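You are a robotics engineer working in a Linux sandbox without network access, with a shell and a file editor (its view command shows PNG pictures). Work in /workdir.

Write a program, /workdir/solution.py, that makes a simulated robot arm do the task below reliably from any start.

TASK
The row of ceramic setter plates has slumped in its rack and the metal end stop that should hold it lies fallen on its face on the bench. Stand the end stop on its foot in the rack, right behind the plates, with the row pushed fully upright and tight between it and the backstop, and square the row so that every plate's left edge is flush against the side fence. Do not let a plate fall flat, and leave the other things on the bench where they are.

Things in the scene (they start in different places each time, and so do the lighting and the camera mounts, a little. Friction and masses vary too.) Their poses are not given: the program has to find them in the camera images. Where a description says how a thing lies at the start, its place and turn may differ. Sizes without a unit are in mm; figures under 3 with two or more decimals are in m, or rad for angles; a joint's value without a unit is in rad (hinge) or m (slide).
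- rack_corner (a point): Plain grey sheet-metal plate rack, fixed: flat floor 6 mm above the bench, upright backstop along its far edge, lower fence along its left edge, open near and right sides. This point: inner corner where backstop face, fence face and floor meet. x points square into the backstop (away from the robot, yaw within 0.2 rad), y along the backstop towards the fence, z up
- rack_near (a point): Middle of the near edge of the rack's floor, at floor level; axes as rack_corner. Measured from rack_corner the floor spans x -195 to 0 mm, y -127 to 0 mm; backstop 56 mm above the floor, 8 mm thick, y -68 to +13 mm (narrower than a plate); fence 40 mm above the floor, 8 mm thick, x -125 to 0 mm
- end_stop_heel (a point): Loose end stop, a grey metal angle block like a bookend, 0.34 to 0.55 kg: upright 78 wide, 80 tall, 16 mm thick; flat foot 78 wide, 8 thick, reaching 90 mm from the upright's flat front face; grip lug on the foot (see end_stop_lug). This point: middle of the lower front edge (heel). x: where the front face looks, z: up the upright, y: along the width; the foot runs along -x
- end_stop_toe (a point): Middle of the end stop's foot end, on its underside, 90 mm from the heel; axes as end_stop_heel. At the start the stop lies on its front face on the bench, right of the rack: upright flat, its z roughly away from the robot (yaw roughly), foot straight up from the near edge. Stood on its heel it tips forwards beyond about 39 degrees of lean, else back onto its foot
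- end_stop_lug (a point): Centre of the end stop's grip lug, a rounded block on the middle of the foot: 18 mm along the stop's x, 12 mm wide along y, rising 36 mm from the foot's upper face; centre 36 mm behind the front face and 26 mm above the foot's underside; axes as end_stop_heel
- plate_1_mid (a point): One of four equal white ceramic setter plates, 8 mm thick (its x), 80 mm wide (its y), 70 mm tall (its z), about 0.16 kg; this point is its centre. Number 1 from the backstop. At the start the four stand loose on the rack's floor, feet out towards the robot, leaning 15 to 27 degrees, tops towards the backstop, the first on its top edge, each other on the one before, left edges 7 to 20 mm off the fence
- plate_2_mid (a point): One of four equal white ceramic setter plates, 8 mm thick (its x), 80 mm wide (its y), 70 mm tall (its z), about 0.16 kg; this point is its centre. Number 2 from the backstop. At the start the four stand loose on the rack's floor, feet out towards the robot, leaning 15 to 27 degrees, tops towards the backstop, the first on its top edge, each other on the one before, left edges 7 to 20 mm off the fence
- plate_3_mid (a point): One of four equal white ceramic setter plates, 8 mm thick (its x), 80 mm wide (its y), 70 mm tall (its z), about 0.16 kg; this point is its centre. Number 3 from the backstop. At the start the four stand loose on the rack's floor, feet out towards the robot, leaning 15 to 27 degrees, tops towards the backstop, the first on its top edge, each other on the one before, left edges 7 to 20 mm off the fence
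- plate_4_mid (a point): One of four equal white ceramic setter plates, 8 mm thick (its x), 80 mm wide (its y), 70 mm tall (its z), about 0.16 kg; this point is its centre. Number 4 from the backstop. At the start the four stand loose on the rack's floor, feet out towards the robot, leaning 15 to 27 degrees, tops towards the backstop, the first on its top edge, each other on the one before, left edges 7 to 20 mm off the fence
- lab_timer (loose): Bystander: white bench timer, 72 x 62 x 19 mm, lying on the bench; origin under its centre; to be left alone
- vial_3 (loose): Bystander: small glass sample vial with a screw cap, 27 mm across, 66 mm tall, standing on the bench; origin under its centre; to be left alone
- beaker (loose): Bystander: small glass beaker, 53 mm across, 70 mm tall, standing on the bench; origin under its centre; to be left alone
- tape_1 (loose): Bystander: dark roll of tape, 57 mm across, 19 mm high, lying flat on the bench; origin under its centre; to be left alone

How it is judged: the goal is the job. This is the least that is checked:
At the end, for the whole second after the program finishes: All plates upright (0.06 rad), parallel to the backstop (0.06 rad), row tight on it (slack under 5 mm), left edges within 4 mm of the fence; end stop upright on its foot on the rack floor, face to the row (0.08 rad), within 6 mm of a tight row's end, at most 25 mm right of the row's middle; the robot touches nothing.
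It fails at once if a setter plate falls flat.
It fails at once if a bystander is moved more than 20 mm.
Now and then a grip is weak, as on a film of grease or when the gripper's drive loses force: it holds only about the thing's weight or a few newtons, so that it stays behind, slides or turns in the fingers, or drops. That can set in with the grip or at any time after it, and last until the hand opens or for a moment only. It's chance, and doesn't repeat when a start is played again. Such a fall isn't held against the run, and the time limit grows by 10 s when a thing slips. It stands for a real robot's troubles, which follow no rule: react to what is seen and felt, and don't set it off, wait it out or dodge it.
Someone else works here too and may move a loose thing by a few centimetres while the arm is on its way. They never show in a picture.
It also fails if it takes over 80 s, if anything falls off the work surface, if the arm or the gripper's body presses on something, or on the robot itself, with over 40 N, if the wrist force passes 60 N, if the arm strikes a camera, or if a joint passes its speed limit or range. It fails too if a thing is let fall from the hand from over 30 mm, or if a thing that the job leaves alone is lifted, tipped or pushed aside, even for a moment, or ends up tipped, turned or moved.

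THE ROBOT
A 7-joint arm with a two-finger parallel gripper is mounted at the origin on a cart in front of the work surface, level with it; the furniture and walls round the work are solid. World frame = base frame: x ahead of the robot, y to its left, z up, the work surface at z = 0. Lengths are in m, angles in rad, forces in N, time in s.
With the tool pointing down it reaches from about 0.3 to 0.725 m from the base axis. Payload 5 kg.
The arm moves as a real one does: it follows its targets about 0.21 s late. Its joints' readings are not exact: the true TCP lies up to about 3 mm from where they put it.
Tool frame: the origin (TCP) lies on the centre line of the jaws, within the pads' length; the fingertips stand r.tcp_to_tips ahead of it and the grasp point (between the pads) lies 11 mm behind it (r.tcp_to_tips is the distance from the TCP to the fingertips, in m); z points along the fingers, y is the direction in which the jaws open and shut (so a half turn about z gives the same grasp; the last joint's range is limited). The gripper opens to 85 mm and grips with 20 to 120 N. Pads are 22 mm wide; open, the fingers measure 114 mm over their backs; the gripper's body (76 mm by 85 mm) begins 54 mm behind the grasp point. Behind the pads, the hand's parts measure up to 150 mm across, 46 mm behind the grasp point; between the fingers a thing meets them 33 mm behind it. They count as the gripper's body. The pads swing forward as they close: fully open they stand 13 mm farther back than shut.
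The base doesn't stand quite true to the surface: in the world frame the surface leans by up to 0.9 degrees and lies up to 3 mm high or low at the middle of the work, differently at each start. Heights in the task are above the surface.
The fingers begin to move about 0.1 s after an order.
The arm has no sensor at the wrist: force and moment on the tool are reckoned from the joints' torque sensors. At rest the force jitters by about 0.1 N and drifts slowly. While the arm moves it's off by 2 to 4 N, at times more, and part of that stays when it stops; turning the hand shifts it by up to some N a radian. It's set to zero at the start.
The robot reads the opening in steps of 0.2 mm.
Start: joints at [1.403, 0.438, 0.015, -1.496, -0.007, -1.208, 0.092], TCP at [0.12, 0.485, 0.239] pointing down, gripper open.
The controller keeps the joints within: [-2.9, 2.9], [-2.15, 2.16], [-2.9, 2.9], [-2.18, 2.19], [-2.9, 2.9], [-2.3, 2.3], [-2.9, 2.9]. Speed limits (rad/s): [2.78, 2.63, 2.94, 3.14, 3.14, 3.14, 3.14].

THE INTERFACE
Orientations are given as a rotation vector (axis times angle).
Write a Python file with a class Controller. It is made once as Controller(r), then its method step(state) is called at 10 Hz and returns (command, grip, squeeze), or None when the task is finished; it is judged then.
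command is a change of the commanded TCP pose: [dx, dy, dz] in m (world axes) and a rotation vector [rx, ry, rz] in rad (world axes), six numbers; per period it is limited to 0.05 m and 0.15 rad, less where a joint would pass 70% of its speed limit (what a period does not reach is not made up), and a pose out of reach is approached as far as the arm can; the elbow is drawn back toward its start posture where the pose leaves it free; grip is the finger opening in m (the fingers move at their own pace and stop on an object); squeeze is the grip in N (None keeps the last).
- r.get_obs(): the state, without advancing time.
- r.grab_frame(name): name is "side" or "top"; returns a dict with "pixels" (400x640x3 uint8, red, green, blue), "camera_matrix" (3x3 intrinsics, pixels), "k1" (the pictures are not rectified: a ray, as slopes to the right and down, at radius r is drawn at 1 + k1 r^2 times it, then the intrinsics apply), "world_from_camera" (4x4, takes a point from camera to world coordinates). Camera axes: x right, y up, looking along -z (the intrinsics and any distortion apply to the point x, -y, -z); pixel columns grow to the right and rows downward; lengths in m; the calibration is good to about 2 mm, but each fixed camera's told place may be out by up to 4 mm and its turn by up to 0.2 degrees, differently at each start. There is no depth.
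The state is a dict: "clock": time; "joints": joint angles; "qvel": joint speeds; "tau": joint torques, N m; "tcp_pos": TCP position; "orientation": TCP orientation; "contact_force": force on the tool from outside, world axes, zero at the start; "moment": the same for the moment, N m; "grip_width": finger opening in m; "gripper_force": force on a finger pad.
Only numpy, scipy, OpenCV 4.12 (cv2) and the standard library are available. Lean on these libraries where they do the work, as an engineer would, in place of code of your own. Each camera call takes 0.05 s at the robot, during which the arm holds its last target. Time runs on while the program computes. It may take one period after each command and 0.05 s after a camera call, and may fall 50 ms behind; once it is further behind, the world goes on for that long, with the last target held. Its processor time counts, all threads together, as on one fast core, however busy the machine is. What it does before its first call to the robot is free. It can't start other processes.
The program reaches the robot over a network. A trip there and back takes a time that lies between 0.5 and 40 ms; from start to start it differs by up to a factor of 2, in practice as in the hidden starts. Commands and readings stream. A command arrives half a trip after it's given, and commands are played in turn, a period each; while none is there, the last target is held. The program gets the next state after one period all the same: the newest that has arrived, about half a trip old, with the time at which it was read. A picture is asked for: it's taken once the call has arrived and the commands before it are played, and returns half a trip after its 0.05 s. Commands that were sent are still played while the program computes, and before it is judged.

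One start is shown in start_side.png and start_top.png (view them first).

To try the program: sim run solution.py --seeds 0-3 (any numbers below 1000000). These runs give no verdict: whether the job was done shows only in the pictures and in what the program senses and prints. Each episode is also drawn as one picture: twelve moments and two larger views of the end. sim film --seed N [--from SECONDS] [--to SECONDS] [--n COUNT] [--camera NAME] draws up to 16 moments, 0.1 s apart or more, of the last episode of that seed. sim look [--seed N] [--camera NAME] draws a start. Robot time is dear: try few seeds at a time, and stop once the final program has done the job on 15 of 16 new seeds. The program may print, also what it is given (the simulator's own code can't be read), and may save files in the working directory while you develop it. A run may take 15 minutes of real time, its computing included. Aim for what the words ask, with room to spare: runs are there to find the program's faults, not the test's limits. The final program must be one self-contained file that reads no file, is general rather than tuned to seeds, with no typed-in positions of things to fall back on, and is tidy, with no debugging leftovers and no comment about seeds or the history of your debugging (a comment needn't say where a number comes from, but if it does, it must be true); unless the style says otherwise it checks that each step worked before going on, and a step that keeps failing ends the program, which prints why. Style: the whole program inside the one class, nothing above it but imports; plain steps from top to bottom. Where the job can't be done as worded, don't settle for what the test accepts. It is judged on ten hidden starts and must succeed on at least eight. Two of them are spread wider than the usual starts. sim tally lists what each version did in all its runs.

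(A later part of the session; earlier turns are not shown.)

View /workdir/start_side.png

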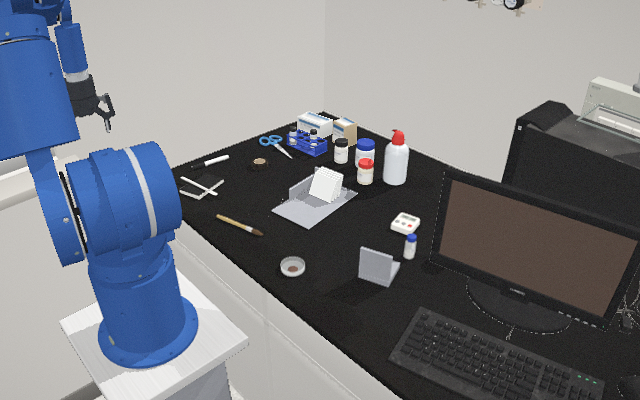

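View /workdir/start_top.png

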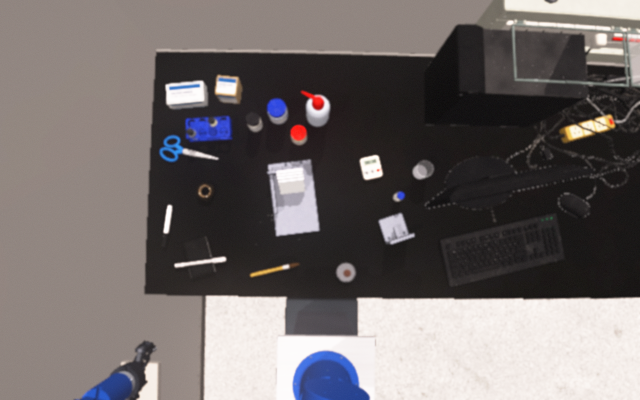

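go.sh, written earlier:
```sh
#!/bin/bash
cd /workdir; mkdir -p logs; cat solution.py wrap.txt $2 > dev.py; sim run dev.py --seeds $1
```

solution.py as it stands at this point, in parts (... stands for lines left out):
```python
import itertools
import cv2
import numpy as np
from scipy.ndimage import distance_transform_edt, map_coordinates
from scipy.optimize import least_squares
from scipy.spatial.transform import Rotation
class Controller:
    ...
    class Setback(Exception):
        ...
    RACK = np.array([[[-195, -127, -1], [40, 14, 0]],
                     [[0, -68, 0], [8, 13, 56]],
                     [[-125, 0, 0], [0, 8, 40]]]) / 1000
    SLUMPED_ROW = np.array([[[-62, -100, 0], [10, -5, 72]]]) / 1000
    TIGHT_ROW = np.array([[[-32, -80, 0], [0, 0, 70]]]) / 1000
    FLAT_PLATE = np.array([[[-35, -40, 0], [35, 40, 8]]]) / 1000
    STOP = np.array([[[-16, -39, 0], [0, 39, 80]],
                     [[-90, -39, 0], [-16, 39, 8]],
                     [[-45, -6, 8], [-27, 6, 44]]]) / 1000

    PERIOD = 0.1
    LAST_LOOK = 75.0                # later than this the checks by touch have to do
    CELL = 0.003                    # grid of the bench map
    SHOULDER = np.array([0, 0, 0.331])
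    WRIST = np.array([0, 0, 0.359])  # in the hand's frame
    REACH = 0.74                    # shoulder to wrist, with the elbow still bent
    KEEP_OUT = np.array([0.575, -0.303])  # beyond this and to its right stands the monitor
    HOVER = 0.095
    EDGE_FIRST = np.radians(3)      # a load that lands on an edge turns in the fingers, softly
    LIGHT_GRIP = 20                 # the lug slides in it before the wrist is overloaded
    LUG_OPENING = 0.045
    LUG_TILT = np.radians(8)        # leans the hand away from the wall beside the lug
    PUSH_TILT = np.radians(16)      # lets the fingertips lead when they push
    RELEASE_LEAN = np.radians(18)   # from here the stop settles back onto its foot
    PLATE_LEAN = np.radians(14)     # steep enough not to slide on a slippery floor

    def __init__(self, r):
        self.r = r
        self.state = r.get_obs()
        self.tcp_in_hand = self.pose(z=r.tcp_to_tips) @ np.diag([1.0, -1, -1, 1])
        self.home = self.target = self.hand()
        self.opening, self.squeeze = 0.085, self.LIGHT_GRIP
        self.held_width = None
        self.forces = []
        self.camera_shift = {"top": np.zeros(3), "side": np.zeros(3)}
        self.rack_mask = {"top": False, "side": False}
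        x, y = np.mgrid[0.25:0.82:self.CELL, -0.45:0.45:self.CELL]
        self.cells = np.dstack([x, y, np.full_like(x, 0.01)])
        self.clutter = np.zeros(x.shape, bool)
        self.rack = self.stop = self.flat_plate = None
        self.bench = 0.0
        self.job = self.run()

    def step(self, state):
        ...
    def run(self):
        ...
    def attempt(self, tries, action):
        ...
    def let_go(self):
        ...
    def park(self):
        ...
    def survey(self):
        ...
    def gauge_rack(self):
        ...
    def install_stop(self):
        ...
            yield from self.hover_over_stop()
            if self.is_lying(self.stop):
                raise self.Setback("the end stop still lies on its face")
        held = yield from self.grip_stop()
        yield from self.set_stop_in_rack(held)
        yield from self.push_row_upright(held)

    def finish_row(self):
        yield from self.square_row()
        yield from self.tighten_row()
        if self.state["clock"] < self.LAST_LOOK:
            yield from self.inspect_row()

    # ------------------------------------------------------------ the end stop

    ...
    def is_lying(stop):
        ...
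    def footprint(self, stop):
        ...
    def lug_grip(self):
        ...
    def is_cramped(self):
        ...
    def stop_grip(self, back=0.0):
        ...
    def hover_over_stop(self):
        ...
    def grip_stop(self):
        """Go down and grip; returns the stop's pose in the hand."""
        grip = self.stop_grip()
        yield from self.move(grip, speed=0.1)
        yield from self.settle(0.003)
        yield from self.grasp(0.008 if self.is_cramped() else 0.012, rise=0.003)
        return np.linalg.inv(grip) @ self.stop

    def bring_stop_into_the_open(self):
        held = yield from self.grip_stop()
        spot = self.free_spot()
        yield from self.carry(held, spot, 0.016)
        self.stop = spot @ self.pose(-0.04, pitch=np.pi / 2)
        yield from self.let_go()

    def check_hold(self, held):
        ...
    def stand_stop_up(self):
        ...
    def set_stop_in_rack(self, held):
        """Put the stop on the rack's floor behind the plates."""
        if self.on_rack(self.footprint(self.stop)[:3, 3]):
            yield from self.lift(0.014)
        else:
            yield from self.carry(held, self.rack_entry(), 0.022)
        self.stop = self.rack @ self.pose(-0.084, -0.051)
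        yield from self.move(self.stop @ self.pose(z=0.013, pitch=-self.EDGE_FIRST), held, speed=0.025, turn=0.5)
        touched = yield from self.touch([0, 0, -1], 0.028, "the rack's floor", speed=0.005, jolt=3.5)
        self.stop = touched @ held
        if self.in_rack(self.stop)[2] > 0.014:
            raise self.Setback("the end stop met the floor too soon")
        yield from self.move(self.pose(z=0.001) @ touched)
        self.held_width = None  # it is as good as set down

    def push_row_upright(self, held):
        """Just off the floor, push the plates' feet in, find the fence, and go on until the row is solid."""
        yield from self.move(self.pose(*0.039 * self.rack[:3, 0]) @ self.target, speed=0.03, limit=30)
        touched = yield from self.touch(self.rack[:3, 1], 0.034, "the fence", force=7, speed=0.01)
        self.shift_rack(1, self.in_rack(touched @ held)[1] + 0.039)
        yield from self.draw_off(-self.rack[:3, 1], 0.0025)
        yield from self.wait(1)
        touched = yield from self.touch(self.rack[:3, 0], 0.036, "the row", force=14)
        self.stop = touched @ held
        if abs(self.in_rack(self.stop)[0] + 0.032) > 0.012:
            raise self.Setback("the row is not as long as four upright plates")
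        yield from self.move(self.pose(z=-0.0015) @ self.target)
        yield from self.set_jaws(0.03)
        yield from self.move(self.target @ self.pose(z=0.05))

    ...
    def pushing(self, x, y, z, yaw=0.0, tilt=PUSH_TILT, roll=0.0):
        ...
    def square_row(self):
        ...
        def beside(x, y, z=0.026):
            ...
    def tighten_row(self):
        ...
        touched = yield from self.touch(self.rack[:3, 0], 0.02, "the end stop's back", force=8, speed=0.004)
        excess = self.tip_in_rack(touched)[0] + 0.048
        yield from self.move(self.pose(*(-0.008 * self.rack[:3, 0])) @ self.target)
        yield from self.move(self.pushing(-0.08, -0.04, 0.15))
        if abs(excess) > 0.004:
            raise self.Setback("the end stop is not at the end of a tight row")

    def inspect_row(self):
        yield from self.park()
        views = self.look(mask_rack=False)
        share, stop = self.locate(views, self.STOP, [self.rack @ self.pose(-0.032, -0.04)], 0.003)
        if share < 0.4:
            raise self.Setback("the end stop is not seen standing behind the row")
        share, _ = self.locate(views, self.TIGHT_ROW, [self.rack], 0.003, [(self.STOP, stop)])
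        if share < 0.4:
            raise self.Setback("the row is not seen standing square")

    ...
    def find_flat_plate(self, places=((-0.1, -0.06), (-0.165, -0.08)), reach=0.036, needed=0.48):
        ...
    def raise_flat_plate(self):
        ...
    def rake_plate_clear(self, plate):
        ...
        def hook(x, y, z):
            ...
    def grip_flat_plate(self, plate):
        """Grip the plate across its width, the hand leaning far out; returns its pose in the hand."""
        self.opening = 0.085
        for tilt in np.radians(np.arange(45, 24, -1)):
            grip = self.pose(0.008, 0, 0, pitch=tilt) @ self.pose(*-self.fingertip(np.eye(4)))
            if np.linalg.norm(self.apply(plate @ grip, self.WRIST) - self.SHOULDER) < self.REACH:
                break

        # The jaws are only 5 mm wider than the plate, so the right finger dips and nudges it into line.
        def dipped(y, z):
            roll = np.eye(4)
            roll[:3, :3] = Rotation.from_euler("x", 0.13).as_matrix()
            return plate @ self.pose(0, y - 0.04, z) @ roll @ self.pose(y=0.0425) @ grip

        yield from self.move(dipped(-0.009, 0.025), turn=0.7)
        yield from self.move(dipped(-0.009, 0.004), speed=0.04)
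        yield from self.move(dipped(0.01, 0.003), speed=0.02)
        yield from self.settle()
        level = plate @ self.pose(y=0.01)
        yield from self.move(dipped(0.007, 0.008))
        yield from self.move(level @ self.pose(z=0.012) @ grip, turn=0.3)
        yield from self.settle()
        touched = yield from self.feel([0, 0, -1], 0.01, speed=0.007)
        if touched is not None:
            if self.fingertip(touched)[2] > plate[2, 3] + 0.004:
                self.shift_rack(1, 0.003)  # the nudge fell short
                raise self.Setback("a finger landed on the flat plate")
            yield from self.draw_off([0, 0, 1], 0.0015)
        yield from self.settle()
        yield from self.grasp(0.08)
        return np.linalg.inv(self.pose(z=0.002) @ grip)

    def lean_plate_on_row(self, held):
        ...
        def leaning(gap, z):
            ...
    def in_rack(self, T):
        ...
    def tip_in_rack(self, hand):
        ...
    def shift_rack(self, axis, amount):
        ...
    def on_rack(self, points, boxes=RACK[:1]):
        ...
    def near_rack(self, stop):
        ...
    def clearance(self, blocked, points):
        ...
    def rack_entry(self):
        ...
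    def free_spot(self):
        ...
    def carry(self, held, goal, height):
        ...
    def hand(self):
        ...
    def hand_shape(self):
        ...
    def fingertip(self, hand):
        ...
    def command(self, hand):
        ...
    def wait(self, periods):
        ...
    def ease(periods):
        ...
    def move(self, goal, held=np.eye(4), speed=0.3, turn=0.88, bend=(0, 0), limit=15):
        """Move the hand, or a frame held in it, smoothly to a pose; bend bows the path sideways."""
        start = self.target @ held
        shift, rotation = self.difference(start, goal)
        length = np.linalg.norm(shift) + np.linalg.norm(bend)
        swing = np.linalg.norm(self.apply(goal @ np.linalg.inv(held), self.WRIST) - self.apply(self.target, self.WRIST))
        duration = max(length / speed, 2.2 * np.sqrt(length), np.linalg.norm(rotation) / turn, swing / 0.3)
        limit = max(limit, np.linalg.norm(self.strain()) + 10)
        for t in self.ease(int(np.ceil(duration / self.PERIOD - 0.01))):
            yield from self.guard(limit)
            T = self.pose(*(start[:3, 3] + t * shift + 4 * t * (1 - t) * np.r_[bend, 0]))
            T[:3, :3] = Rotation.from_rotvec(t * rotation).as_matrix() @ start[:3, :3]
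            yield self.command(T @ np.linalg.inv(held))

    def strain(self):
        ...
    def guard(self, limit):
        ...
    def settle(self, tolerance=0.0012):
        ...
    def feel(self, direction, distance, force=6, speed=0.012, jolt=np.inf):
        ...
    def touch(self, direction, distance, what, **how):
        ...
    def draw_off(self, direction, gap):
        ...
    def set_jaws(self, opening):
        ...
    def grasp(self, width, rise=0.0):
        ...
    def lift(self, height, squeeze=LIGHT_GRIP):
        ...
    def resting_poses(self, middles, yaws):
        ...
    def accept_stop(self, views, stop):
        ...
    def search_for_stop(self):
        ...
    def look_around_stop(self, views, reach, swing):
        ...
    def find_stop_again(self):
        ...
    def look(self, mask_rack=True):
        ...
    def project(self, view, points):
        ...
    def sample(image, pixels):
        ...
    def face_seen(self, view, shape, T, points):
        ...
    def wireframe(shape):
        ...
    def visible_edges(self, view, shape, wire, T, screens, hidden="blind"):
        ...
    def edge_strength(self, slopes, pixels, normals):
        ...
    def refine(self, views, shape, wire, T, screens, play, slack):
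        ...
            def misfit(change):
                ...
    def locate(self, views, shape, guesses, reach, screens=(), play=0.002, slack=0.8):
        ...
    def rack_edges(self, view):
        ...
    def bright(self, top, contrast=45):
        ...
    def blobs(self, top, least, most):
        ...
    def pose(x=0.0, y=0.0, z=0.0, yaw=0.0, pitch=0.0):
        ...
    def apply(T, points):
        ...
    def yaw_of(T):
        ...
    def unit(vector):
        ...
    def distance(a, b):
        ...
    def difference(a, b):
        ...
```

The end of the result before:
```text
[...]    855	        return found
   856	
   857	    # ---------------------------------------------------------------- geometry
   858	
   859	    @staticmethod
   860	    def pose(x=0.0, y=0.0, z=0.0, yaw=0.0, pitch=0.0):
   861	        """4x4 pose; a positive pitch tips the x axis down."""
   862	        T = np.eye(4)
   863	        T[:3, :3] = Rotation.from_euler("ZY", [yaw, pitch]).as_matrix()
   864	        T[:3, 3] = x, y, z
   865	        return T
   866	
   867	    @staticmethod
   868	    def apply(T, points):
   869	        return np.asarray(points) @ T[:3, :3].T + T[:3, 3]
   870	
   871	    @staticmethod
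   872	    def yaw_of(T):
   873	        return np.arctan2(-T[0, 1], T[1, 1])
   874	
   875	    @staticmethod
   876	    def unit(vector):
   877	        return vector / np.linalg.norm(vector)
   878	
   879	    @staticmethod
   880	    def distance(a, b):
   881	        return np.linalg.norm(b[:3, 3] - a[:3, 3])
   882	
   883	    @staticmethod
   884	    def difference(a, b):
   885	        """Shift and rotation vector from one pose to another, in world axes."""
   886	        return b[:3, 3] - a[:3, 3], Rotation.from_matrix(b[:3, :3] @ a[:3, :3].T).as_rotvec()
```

```bash
cd /workdir && cp solution.py solution_prev.py && cat ed.py && python3 - <<'E'
s=open('solution.py').read()
def rep(a,b,n=1):
    global s
    assert s.count(a)==n,(a,s.count(a))
    s=s.replace(a,b)
a=s.index("    PERIOD = 0.1"); b=s.index("    def __init__")
s=s[:a]+'''    PERIOD = 0.1
    LAST_LOOK = 75.0                      # later than this the checks by touch have to do
    CELL = 0.003                          # grid of the bench map
    SHOULDER = np.array([0, 0, 0.331])
    WRIST = np.array([0, 0, 0.359])       # in the hand's frame
    REACH = 0.74                          # shoulder to wrist, with the elbow still bent
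    KEEP_OUT = np.array([0.575, -0.303])  # beyond this and to its right stands the monitor
    HOVER = 0.095
    EDGE_FIRST = np.radians(3)            # a load that lands on an edge turns in the fingers, softly
    LIGHT_GRIP = 20                       # the lug slides in it before the wrist is overloaded
    LUG_OPENING = 0.045
    LUG_TILT = np.radians(8)              # leans the hand away from the wall beside the lug
    PUSH_TILT = np.radians(16)            # lets the fingertips lead when they push
    RELEASE_LEAN = np.radians(18)         # from here the stop settles back onto its foot
    PLATE_LEAN = np.radians(14)           # steep enough not to slide on a slippery floor

'''+s[b:]
rep('''    def finish_row(self):
''','''    def finish_row(self):
        """Square the row, take up the slack that this leaves, and look the result over."""
''')
rep('''    def bring_stop_into_the_open(self):
''','''    def bring_stop_into_the_open(self):
        """Take the lying stop by its foot to where the hand has room for the lug."""
''')
rep('''    def inspect_row(self):
''','''    def inspect_row(self):
        """See that the stop and the row stand where they should."""
''')
rep('''        swing = np.linalg.norm(self.apply(goal @ np.linalg.inv(held), self.WRIST) - self.apply(self.target, self.WRIST))
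''','''        wrist = self.pose(*self.WRIST)
        swing = self.distance(self.target @ wrist, goal @ np.linalg.inv(held) @ wrist)
''')
rep("dipped(-0.009,","dipped(-0.011,",2)
rep("self.pose(-0.084, -0.051)","self.pose(-0.084, -0.053)")
rep('0.034, "the fence"','0.036, "the fence"')
open('solution.py','w').write(s)
E
awk 'length>120{print FILENAME": "FNR}' solution.py; python3 -m pyflakes solution.py 2>&1 | head; sim run solution.py --seeds 200-203
```

```text
def edit(*pairs):
    s=open('/workdir/solution.py').read()
    for a,b in zip(pairs[::2],pairs[1::2]):
        assert s.count(a)==1,(s.count(a),a)
        s=s.replace(a,b)
    open('/workdir/solution.py','w').write(s)
def between(a,b,new):
    s=open('/workdir/solution.py').read();i=s.index(a);j=s.index(b,i)
    open('/workdir/solution.py','w').write(s[:i]+new+s[j:])
seed 200: ran (50.08 s, 0.97 s of it while the program computed)
  peaks (forces smoothed over 0.04 s; joint_speed as a share of its limit): {'wrist_N': 25.25, 'joint_speed': 0.63}
  printed:
    Done: the row is upright, tight and square, with the end stop behind it.
seed 201: ran (50.33 s, 0.86 s of it while the program computed)
  peaks (forces smoothed over 0.04 s; joint_speed as a share of its limit): {'wrist_N': 22.5, 'joint_speed': 0.61}
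  printed:
    Done: the row is upright, tight and square, with the end stop behind it.
seed 202: ran (49.84 s, 0.68 s of it while the program computed)
  peaks (forces smoothed over 0.04 s; joint_speed as a share of its limit): {'wrist_N': 29.36, 'joint_speed': 0.59}
  printed:
    Done: the row is upright, tight and square, with the end stop behind it.
seed 203: ran (50.18 s, 1.01 s of it while the program computed)
  peaks (forces smoothed over 0.04 s; joint_speed as a share of its limit): {'wrist_N': 20.33, 'joint_speed': 0.6}; upsets: ['end_stop was moved 23 mm at 8.4 s']
  printed:
    Done: the row is upright, tight and square, with the end stop behind it.
seed 200 drawn, picture: /workdir/pics/film_65_200.png
seed 201 drawn, picture: /workdir/pics/film_65_201.png
seed 202 drawn, picture: /workdir/pics/film_65_202.png
seed 203 drawn, picture: /workdir/pics/film_65_203.png
4 run
```

View /workdir/pics/film_65_200.png

View /workdir/pics/film_65_203.png

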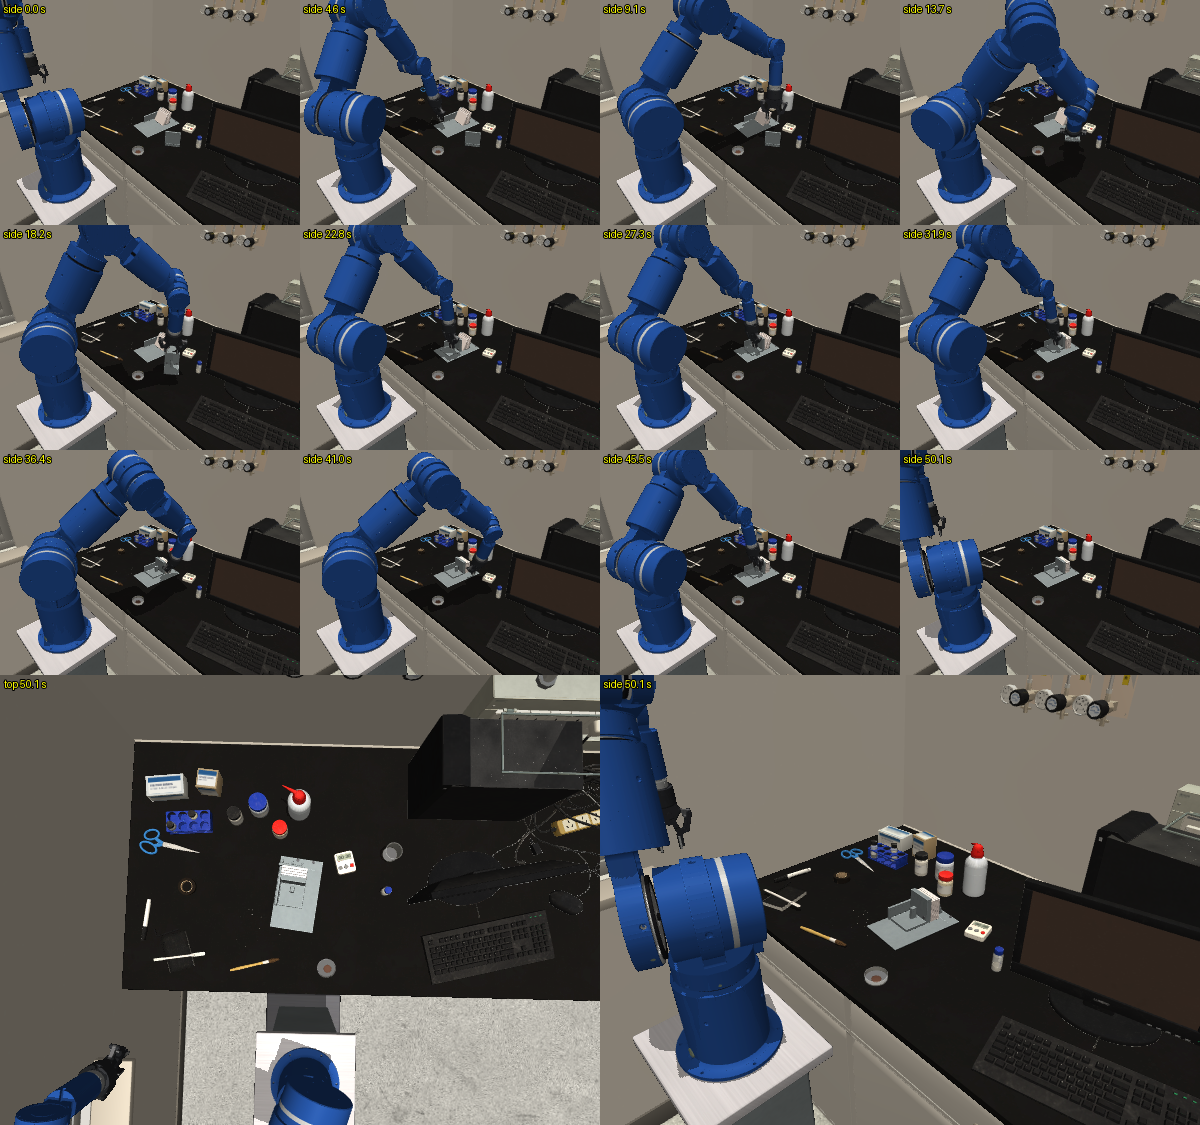

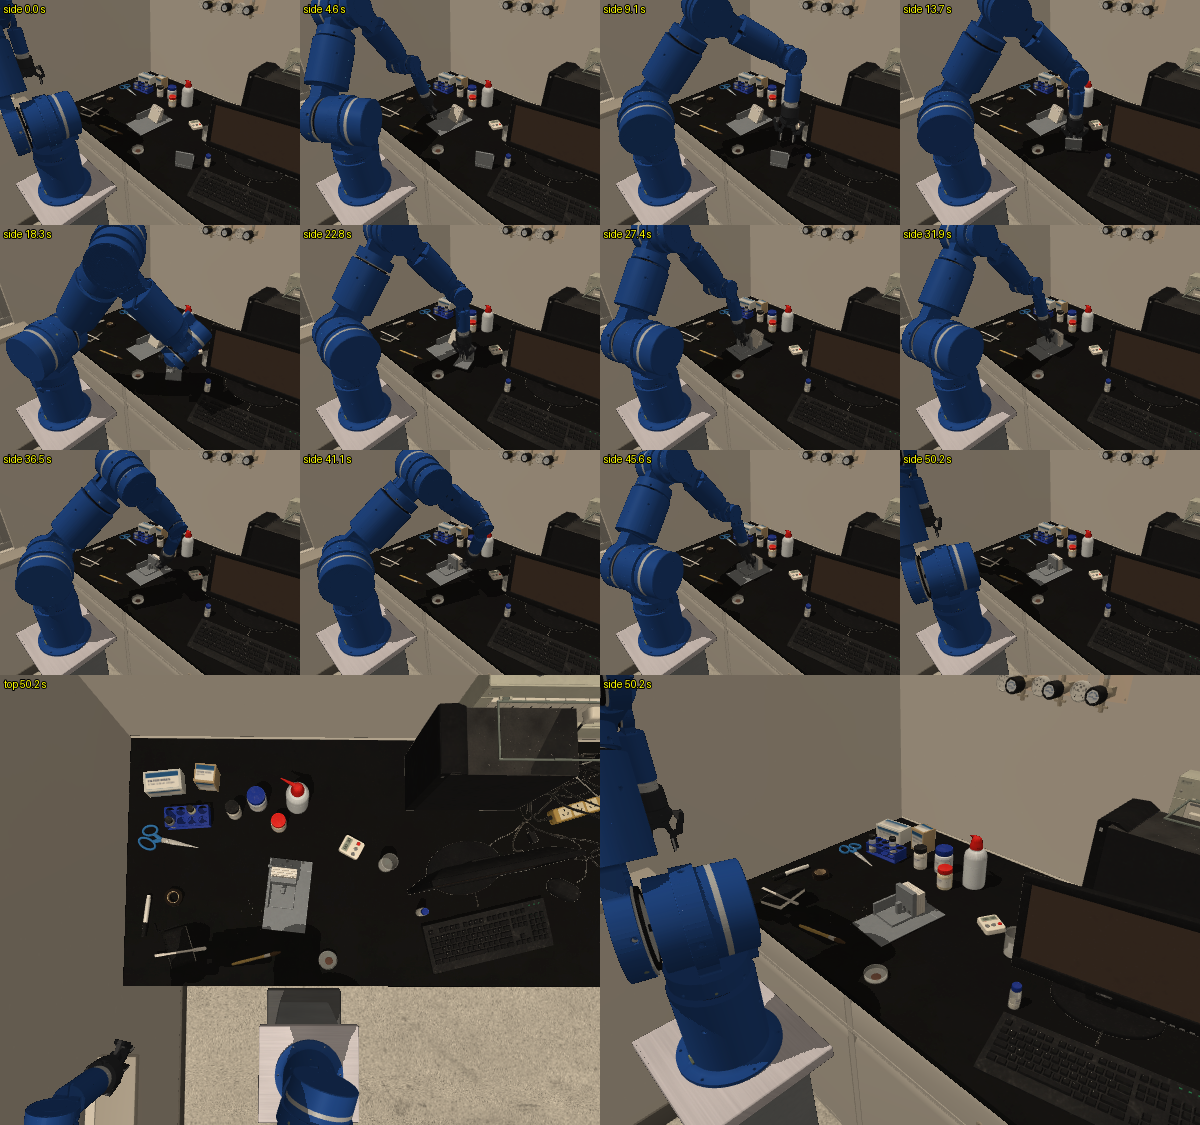

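```bash
cd /workdir && md5sum solution.py && ls pics | grep -E "_2[01][0-9]" ; sim run solution.py --seeds 204-207
```

```text
180f238fa0c587605e4b26119b05e0b2  solution.py
film_65_200.png
film_65_201.png
film_65_202.png
film_65_203.png
seed 204: ran (50.49 s, 0.86 s of it while the program computed)
  peaks (forces smoothed over 0.04 s; joint_speed as a share of its limit): {'wrist_N': 36.31, 'joint_speed': 0.62}
  printed:
    Done: the row is upright, tight and square, with the end stop behind it.
seed 205: ran (50.58 s, 1.04 s of it while the program computed)
  peaks (forces smoothed over 0.04 s; joint_speed as a share of its limit): {'wrist_N': 29.95, 'joint_speed': 0.62}; upsets: ['end_stop was moved 21 mm at 8.3 s']
  printed:
    Done: the row is upright, tight and square, with the end stop behind it.
seed 206: ran (51.85 s, 1.0 s of it while the program computed)
  peaks (forces smoothed over 0.04 s; joint_speed as a share of its limit): {'wrist_N': 34.27, 'joint_speed': 0.61}; upsets: ['end_stop was moved 22 mm at 8.6 s']
  printed:
    Done: the row is upright, tight and square, with the end stop behind it.
seed 207: ran (37.99 s, 1.03 s of it while the program computed)
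  peaks (forces smoothed over 0.04 s; joint_speed as a share of its limit): {'wrist_N': 26.86, 'joint_speed': 0.44}; upsets: ['end_stop was moved 16 mm at 8.0 s']
  printed:
    9.4 s, raise_flat_plate: the hand met something on its way.
    22.2 s, raise_flat_plate: the flat plate did not come along.
    35.3 s, raise_flat_plate: the flat plate did not come along.
    Giving up: the flat plate did not come along.
seed 204 drawn, picture: /workdir/pics/film_69_204.png
seed 205 drawn, picture: /workdir/pics/film_69_205.png
seed 206 drawn, picture: /workdir/pics/film_69_206.png
seed 207 drawn, picture: /workdir/pics/film_69_207.png
4 run
```

View /workdir/pics/film_69_207.png

```bash
cd /workdir && sim film --seed 207 --from 0 --to 22 --n 12 --camera side; cat wrap.txt go.sh; cat tp.py; ls d | head -80
```

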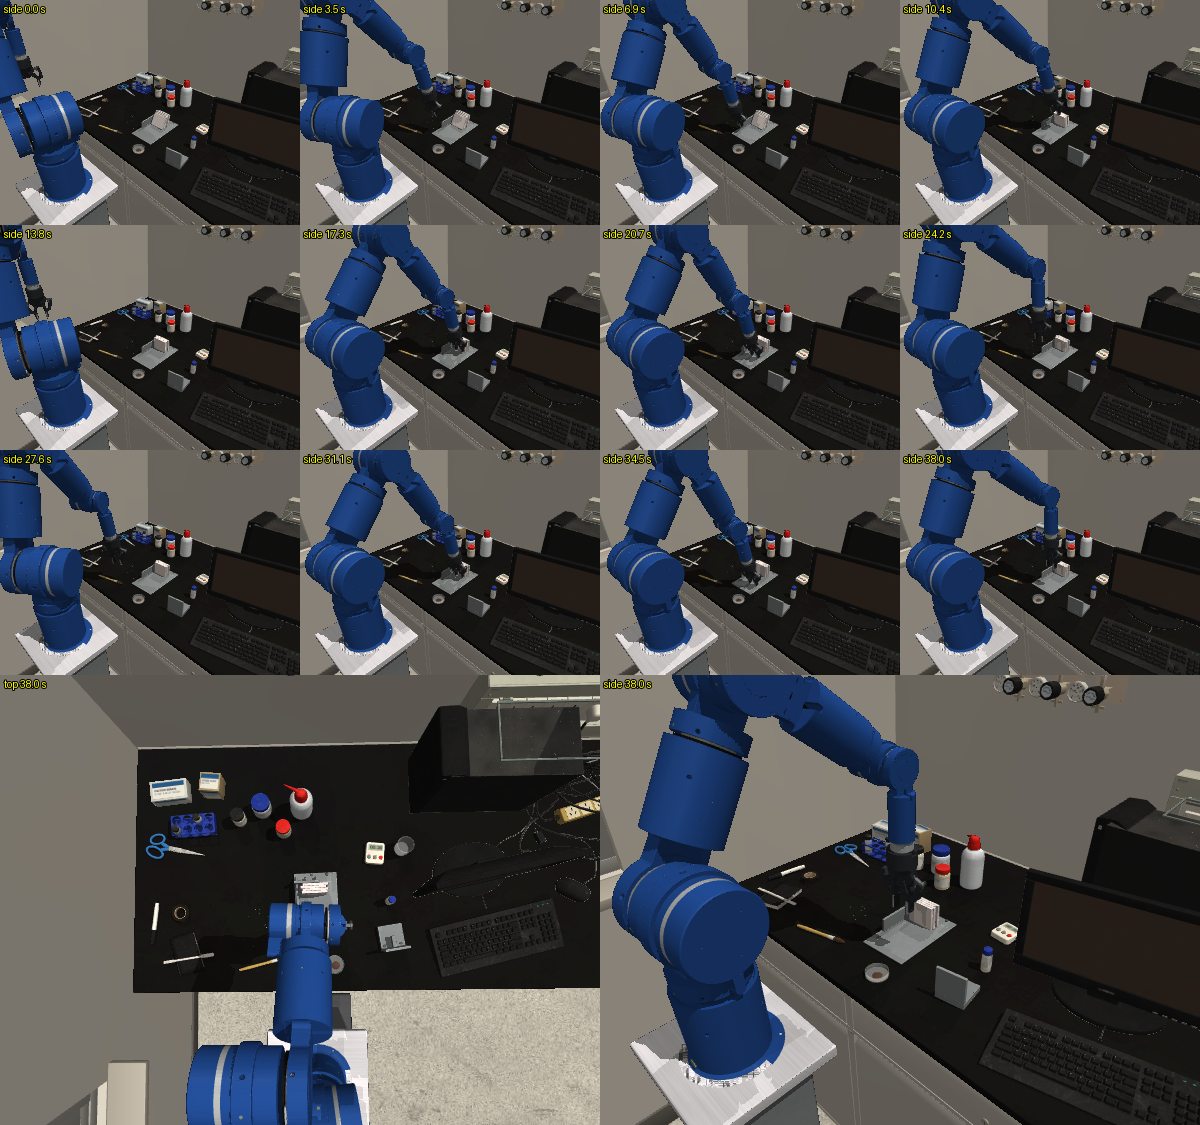

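```text
picture: /workdir/pics/part_3_207.png

import pickle,sys
np.set_printoptions(precision=1,suppress=True,linewidth=200)
Base=Controller
class Controller(Base):
    def __init__(s,r):
        s.log=[];s.frames=[];s.fits=[];super().__init__(r)
    def P(s,*a): print('%5.1f'%s.state['clock'],*a)
    def where(s):
        g=s.job;n=[]
        while g is not None and hasattr(g,'gi_code'): n.append(g.gi_code.co_name);g=g.gi_yieldfrom
        return '/'.join(n[2:])
    def step(s,st):
        c=super().step(st);s.log.append((st,s.hand(),s.target,s.where()))
        if not hasattr(s,'f') and s.frames: s.f=open('logs/%.5f.pkl'%s.frames[0][1][0]['world_from_camera'][0,3],'wb');s.nf=s.nt=0;print(s.f.name)
        if hasattr(s,'f'):
            pickle.dump((s.log[-1:],s.frames[s.nf:],s.fits[s.nt:],s.rack,s.clutter if len(s.frames)>s.nf else None),s.f);s.f.flush();s.nf=len(s.frames);s.nt=len(s.fits)
        if c is None:
            Q=np.array([l[0]['joints'] for l in s.log])
            F=[np.linalg.norm(l[0]['contact_force']) for l in s.log];i=int(np.argmax(F));print('maxF %.0f at %.1f'%(F[i],s.log[i][0]['clock']),s.log[i][3])
            tag='%.5f'%s.frames[0][1][0]['world_from_camera'][0,3]
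            print(tag,'q4 %.2f..%.2f q6 %.2f..%.2f q7 %.2f..%.2f'%(Q[:,3].min(),Q[:,3].max(),Q[:,5].min(),Q[:,5].max(),Q[:,6].min(),Q[:,6].max()))
        return c
    def look(s,**k):
        V=super().look(**k);s.frames.append((s.state['clock'],[{k:v[k] for k in('pixels','camera_matrix','k1','world_from_camera','pose','name')} for v in V],s.hand()));return V
    def locate(s,views,shape,*a,**k):
        sh,T=super().locate(views,shape,*a,**k)
        n=([k for k in('RACK','STOP','FLAT_PLATE','TIGHT_ROW') if getattr(s,k) is shape]+['?'])[0]
        s.fits.append((len(s.frames)-1,n,sh,T))
        if T is not None and n!='RACK': s.P('  see',n,'%.2f'%sh,T[:3,3]*1000,'yaw %.2f'%s.yaw_of(T),'lying' if T[2,2]<.5 else '','rack',s.in_rack(T)*1000,'%.3f'%(s.yaw_of(T)-s.yaw_of(s.rack)))
        return sh,T
    def feel(s,d,*a,**k):
        p=s.target[:3,3];T=yield from super().feel(d,*a,**k)
        s.P('feel',np.array(d),None if T is None else 'after %.1f'%((T[:3,3]-p)@d*1000),'tip',s.in_rack(s.pose(*s.fingertip(s.target)))*1000,'F',(np.median(s.forces[-20:],0)-np.array(s.forces[-6:]))@d)
        return T
    def shift_rack(s,a,m): s.P('shift','xyz'[a],'%.1f'%(m*1000));super().shift_rack(a,m)
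#!/bin/bash
cd /workdir; mkdir -p logs; cat solution.py wrap.txt $2 > dev.py; sim run dev.py --seeds $1
import pickle,glob,cv2,numpy as np,re
from solution import Controller as C
class Rb:
    tcp_to_tips=.008
    def __init__(s,o,fr): s.fr=fr;s.o=o
    def get_obs(s): return s.o
    def grab_frame(s,n): return s.fr[n][0]
ims=[]
for f in sorted(glob.glob('d/s*.pkl'),key=lambda f:int(re.findall(r'\d+',f)[0])):
    o,fr=pickle.load(open(f,'rb'));c=C(Rb(o,fr));c.forces=[np.zeros(3)]
    L=c.locate;sh=[]
    def loc(*a,**k): r=L(*a,**k);sh.append(round(float(r[0]),2));return r
    c.locate=loc
    list(c.survey());list(c.search_for_stop());p=c.find_flat_plate()
    top=c.look()[0];im=c.sample(top['pixels'],c.project(top,c.cells)).astype('u1');im[c.clutter]=im[c.clutter]//2+np.uint8([120,0,0])
    px=lambda p:tuple(((p[:2]-c.cells[0,0,:2])/c.CELL)[::-1].astype(int).tolist())
    spot=c.free_spot();c.check_hold=lambda h:iter(());hi=[]
    for stop,goal in((c.stop,spot),(spot@c.pose(.045),c.rack@c.pose(-.14,-.078))):
        c.target=c.lug_grip(stop);held=np.linalg.inv(c.target)@stop;z=0
        for _ in c.carry(held,goal,.024):
            T=c.footprint(c.target@held);z=max(z,T[2,3]);cv2.circle(im,px(T[:,3]),1,(0,255,0),-1)
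        hi.append(bool(z>.06))
    cv2.circle(im,px(spot[:,3]),20,(255,255,0));cv2.line(im,px(spot[:,3]),px(spot[:,3]-.15*spot[:,0]),(255,255,0))
    print(f,sh,p is not None,'bench %.4f'%c.bench,hi)
    im=im[::-1,::-1].copy();cv2.putText(im,f[2:-4],(3,180),0,.6,(0,255,255),2);ims.append(im)
while len(ims)%6: ims.append(ims[0]*0)
cv2.imwrite('z.png',np.vstack([np.hstack(ims[i:i+6]) for i in range(0,len(ims),6)])[...,::-1])
s0.pkl
s1.pkl
s10.pkl
s11.pkl
s12.pkl
s13.pkl
s14.pkl
s15.pkl
s2.pkl
s20.pkl
s24.pkl
s26.pkl
s3.pkl
s32.pkl
s38.pkl
s4.pkl
s41.pkl
s43.pkl
s44.pkl
s49.pkl
s5.pkl
s56.pkl
s59.pkl
s6.pkl
s7.pkl
s8.pkl
s9.pkl
```

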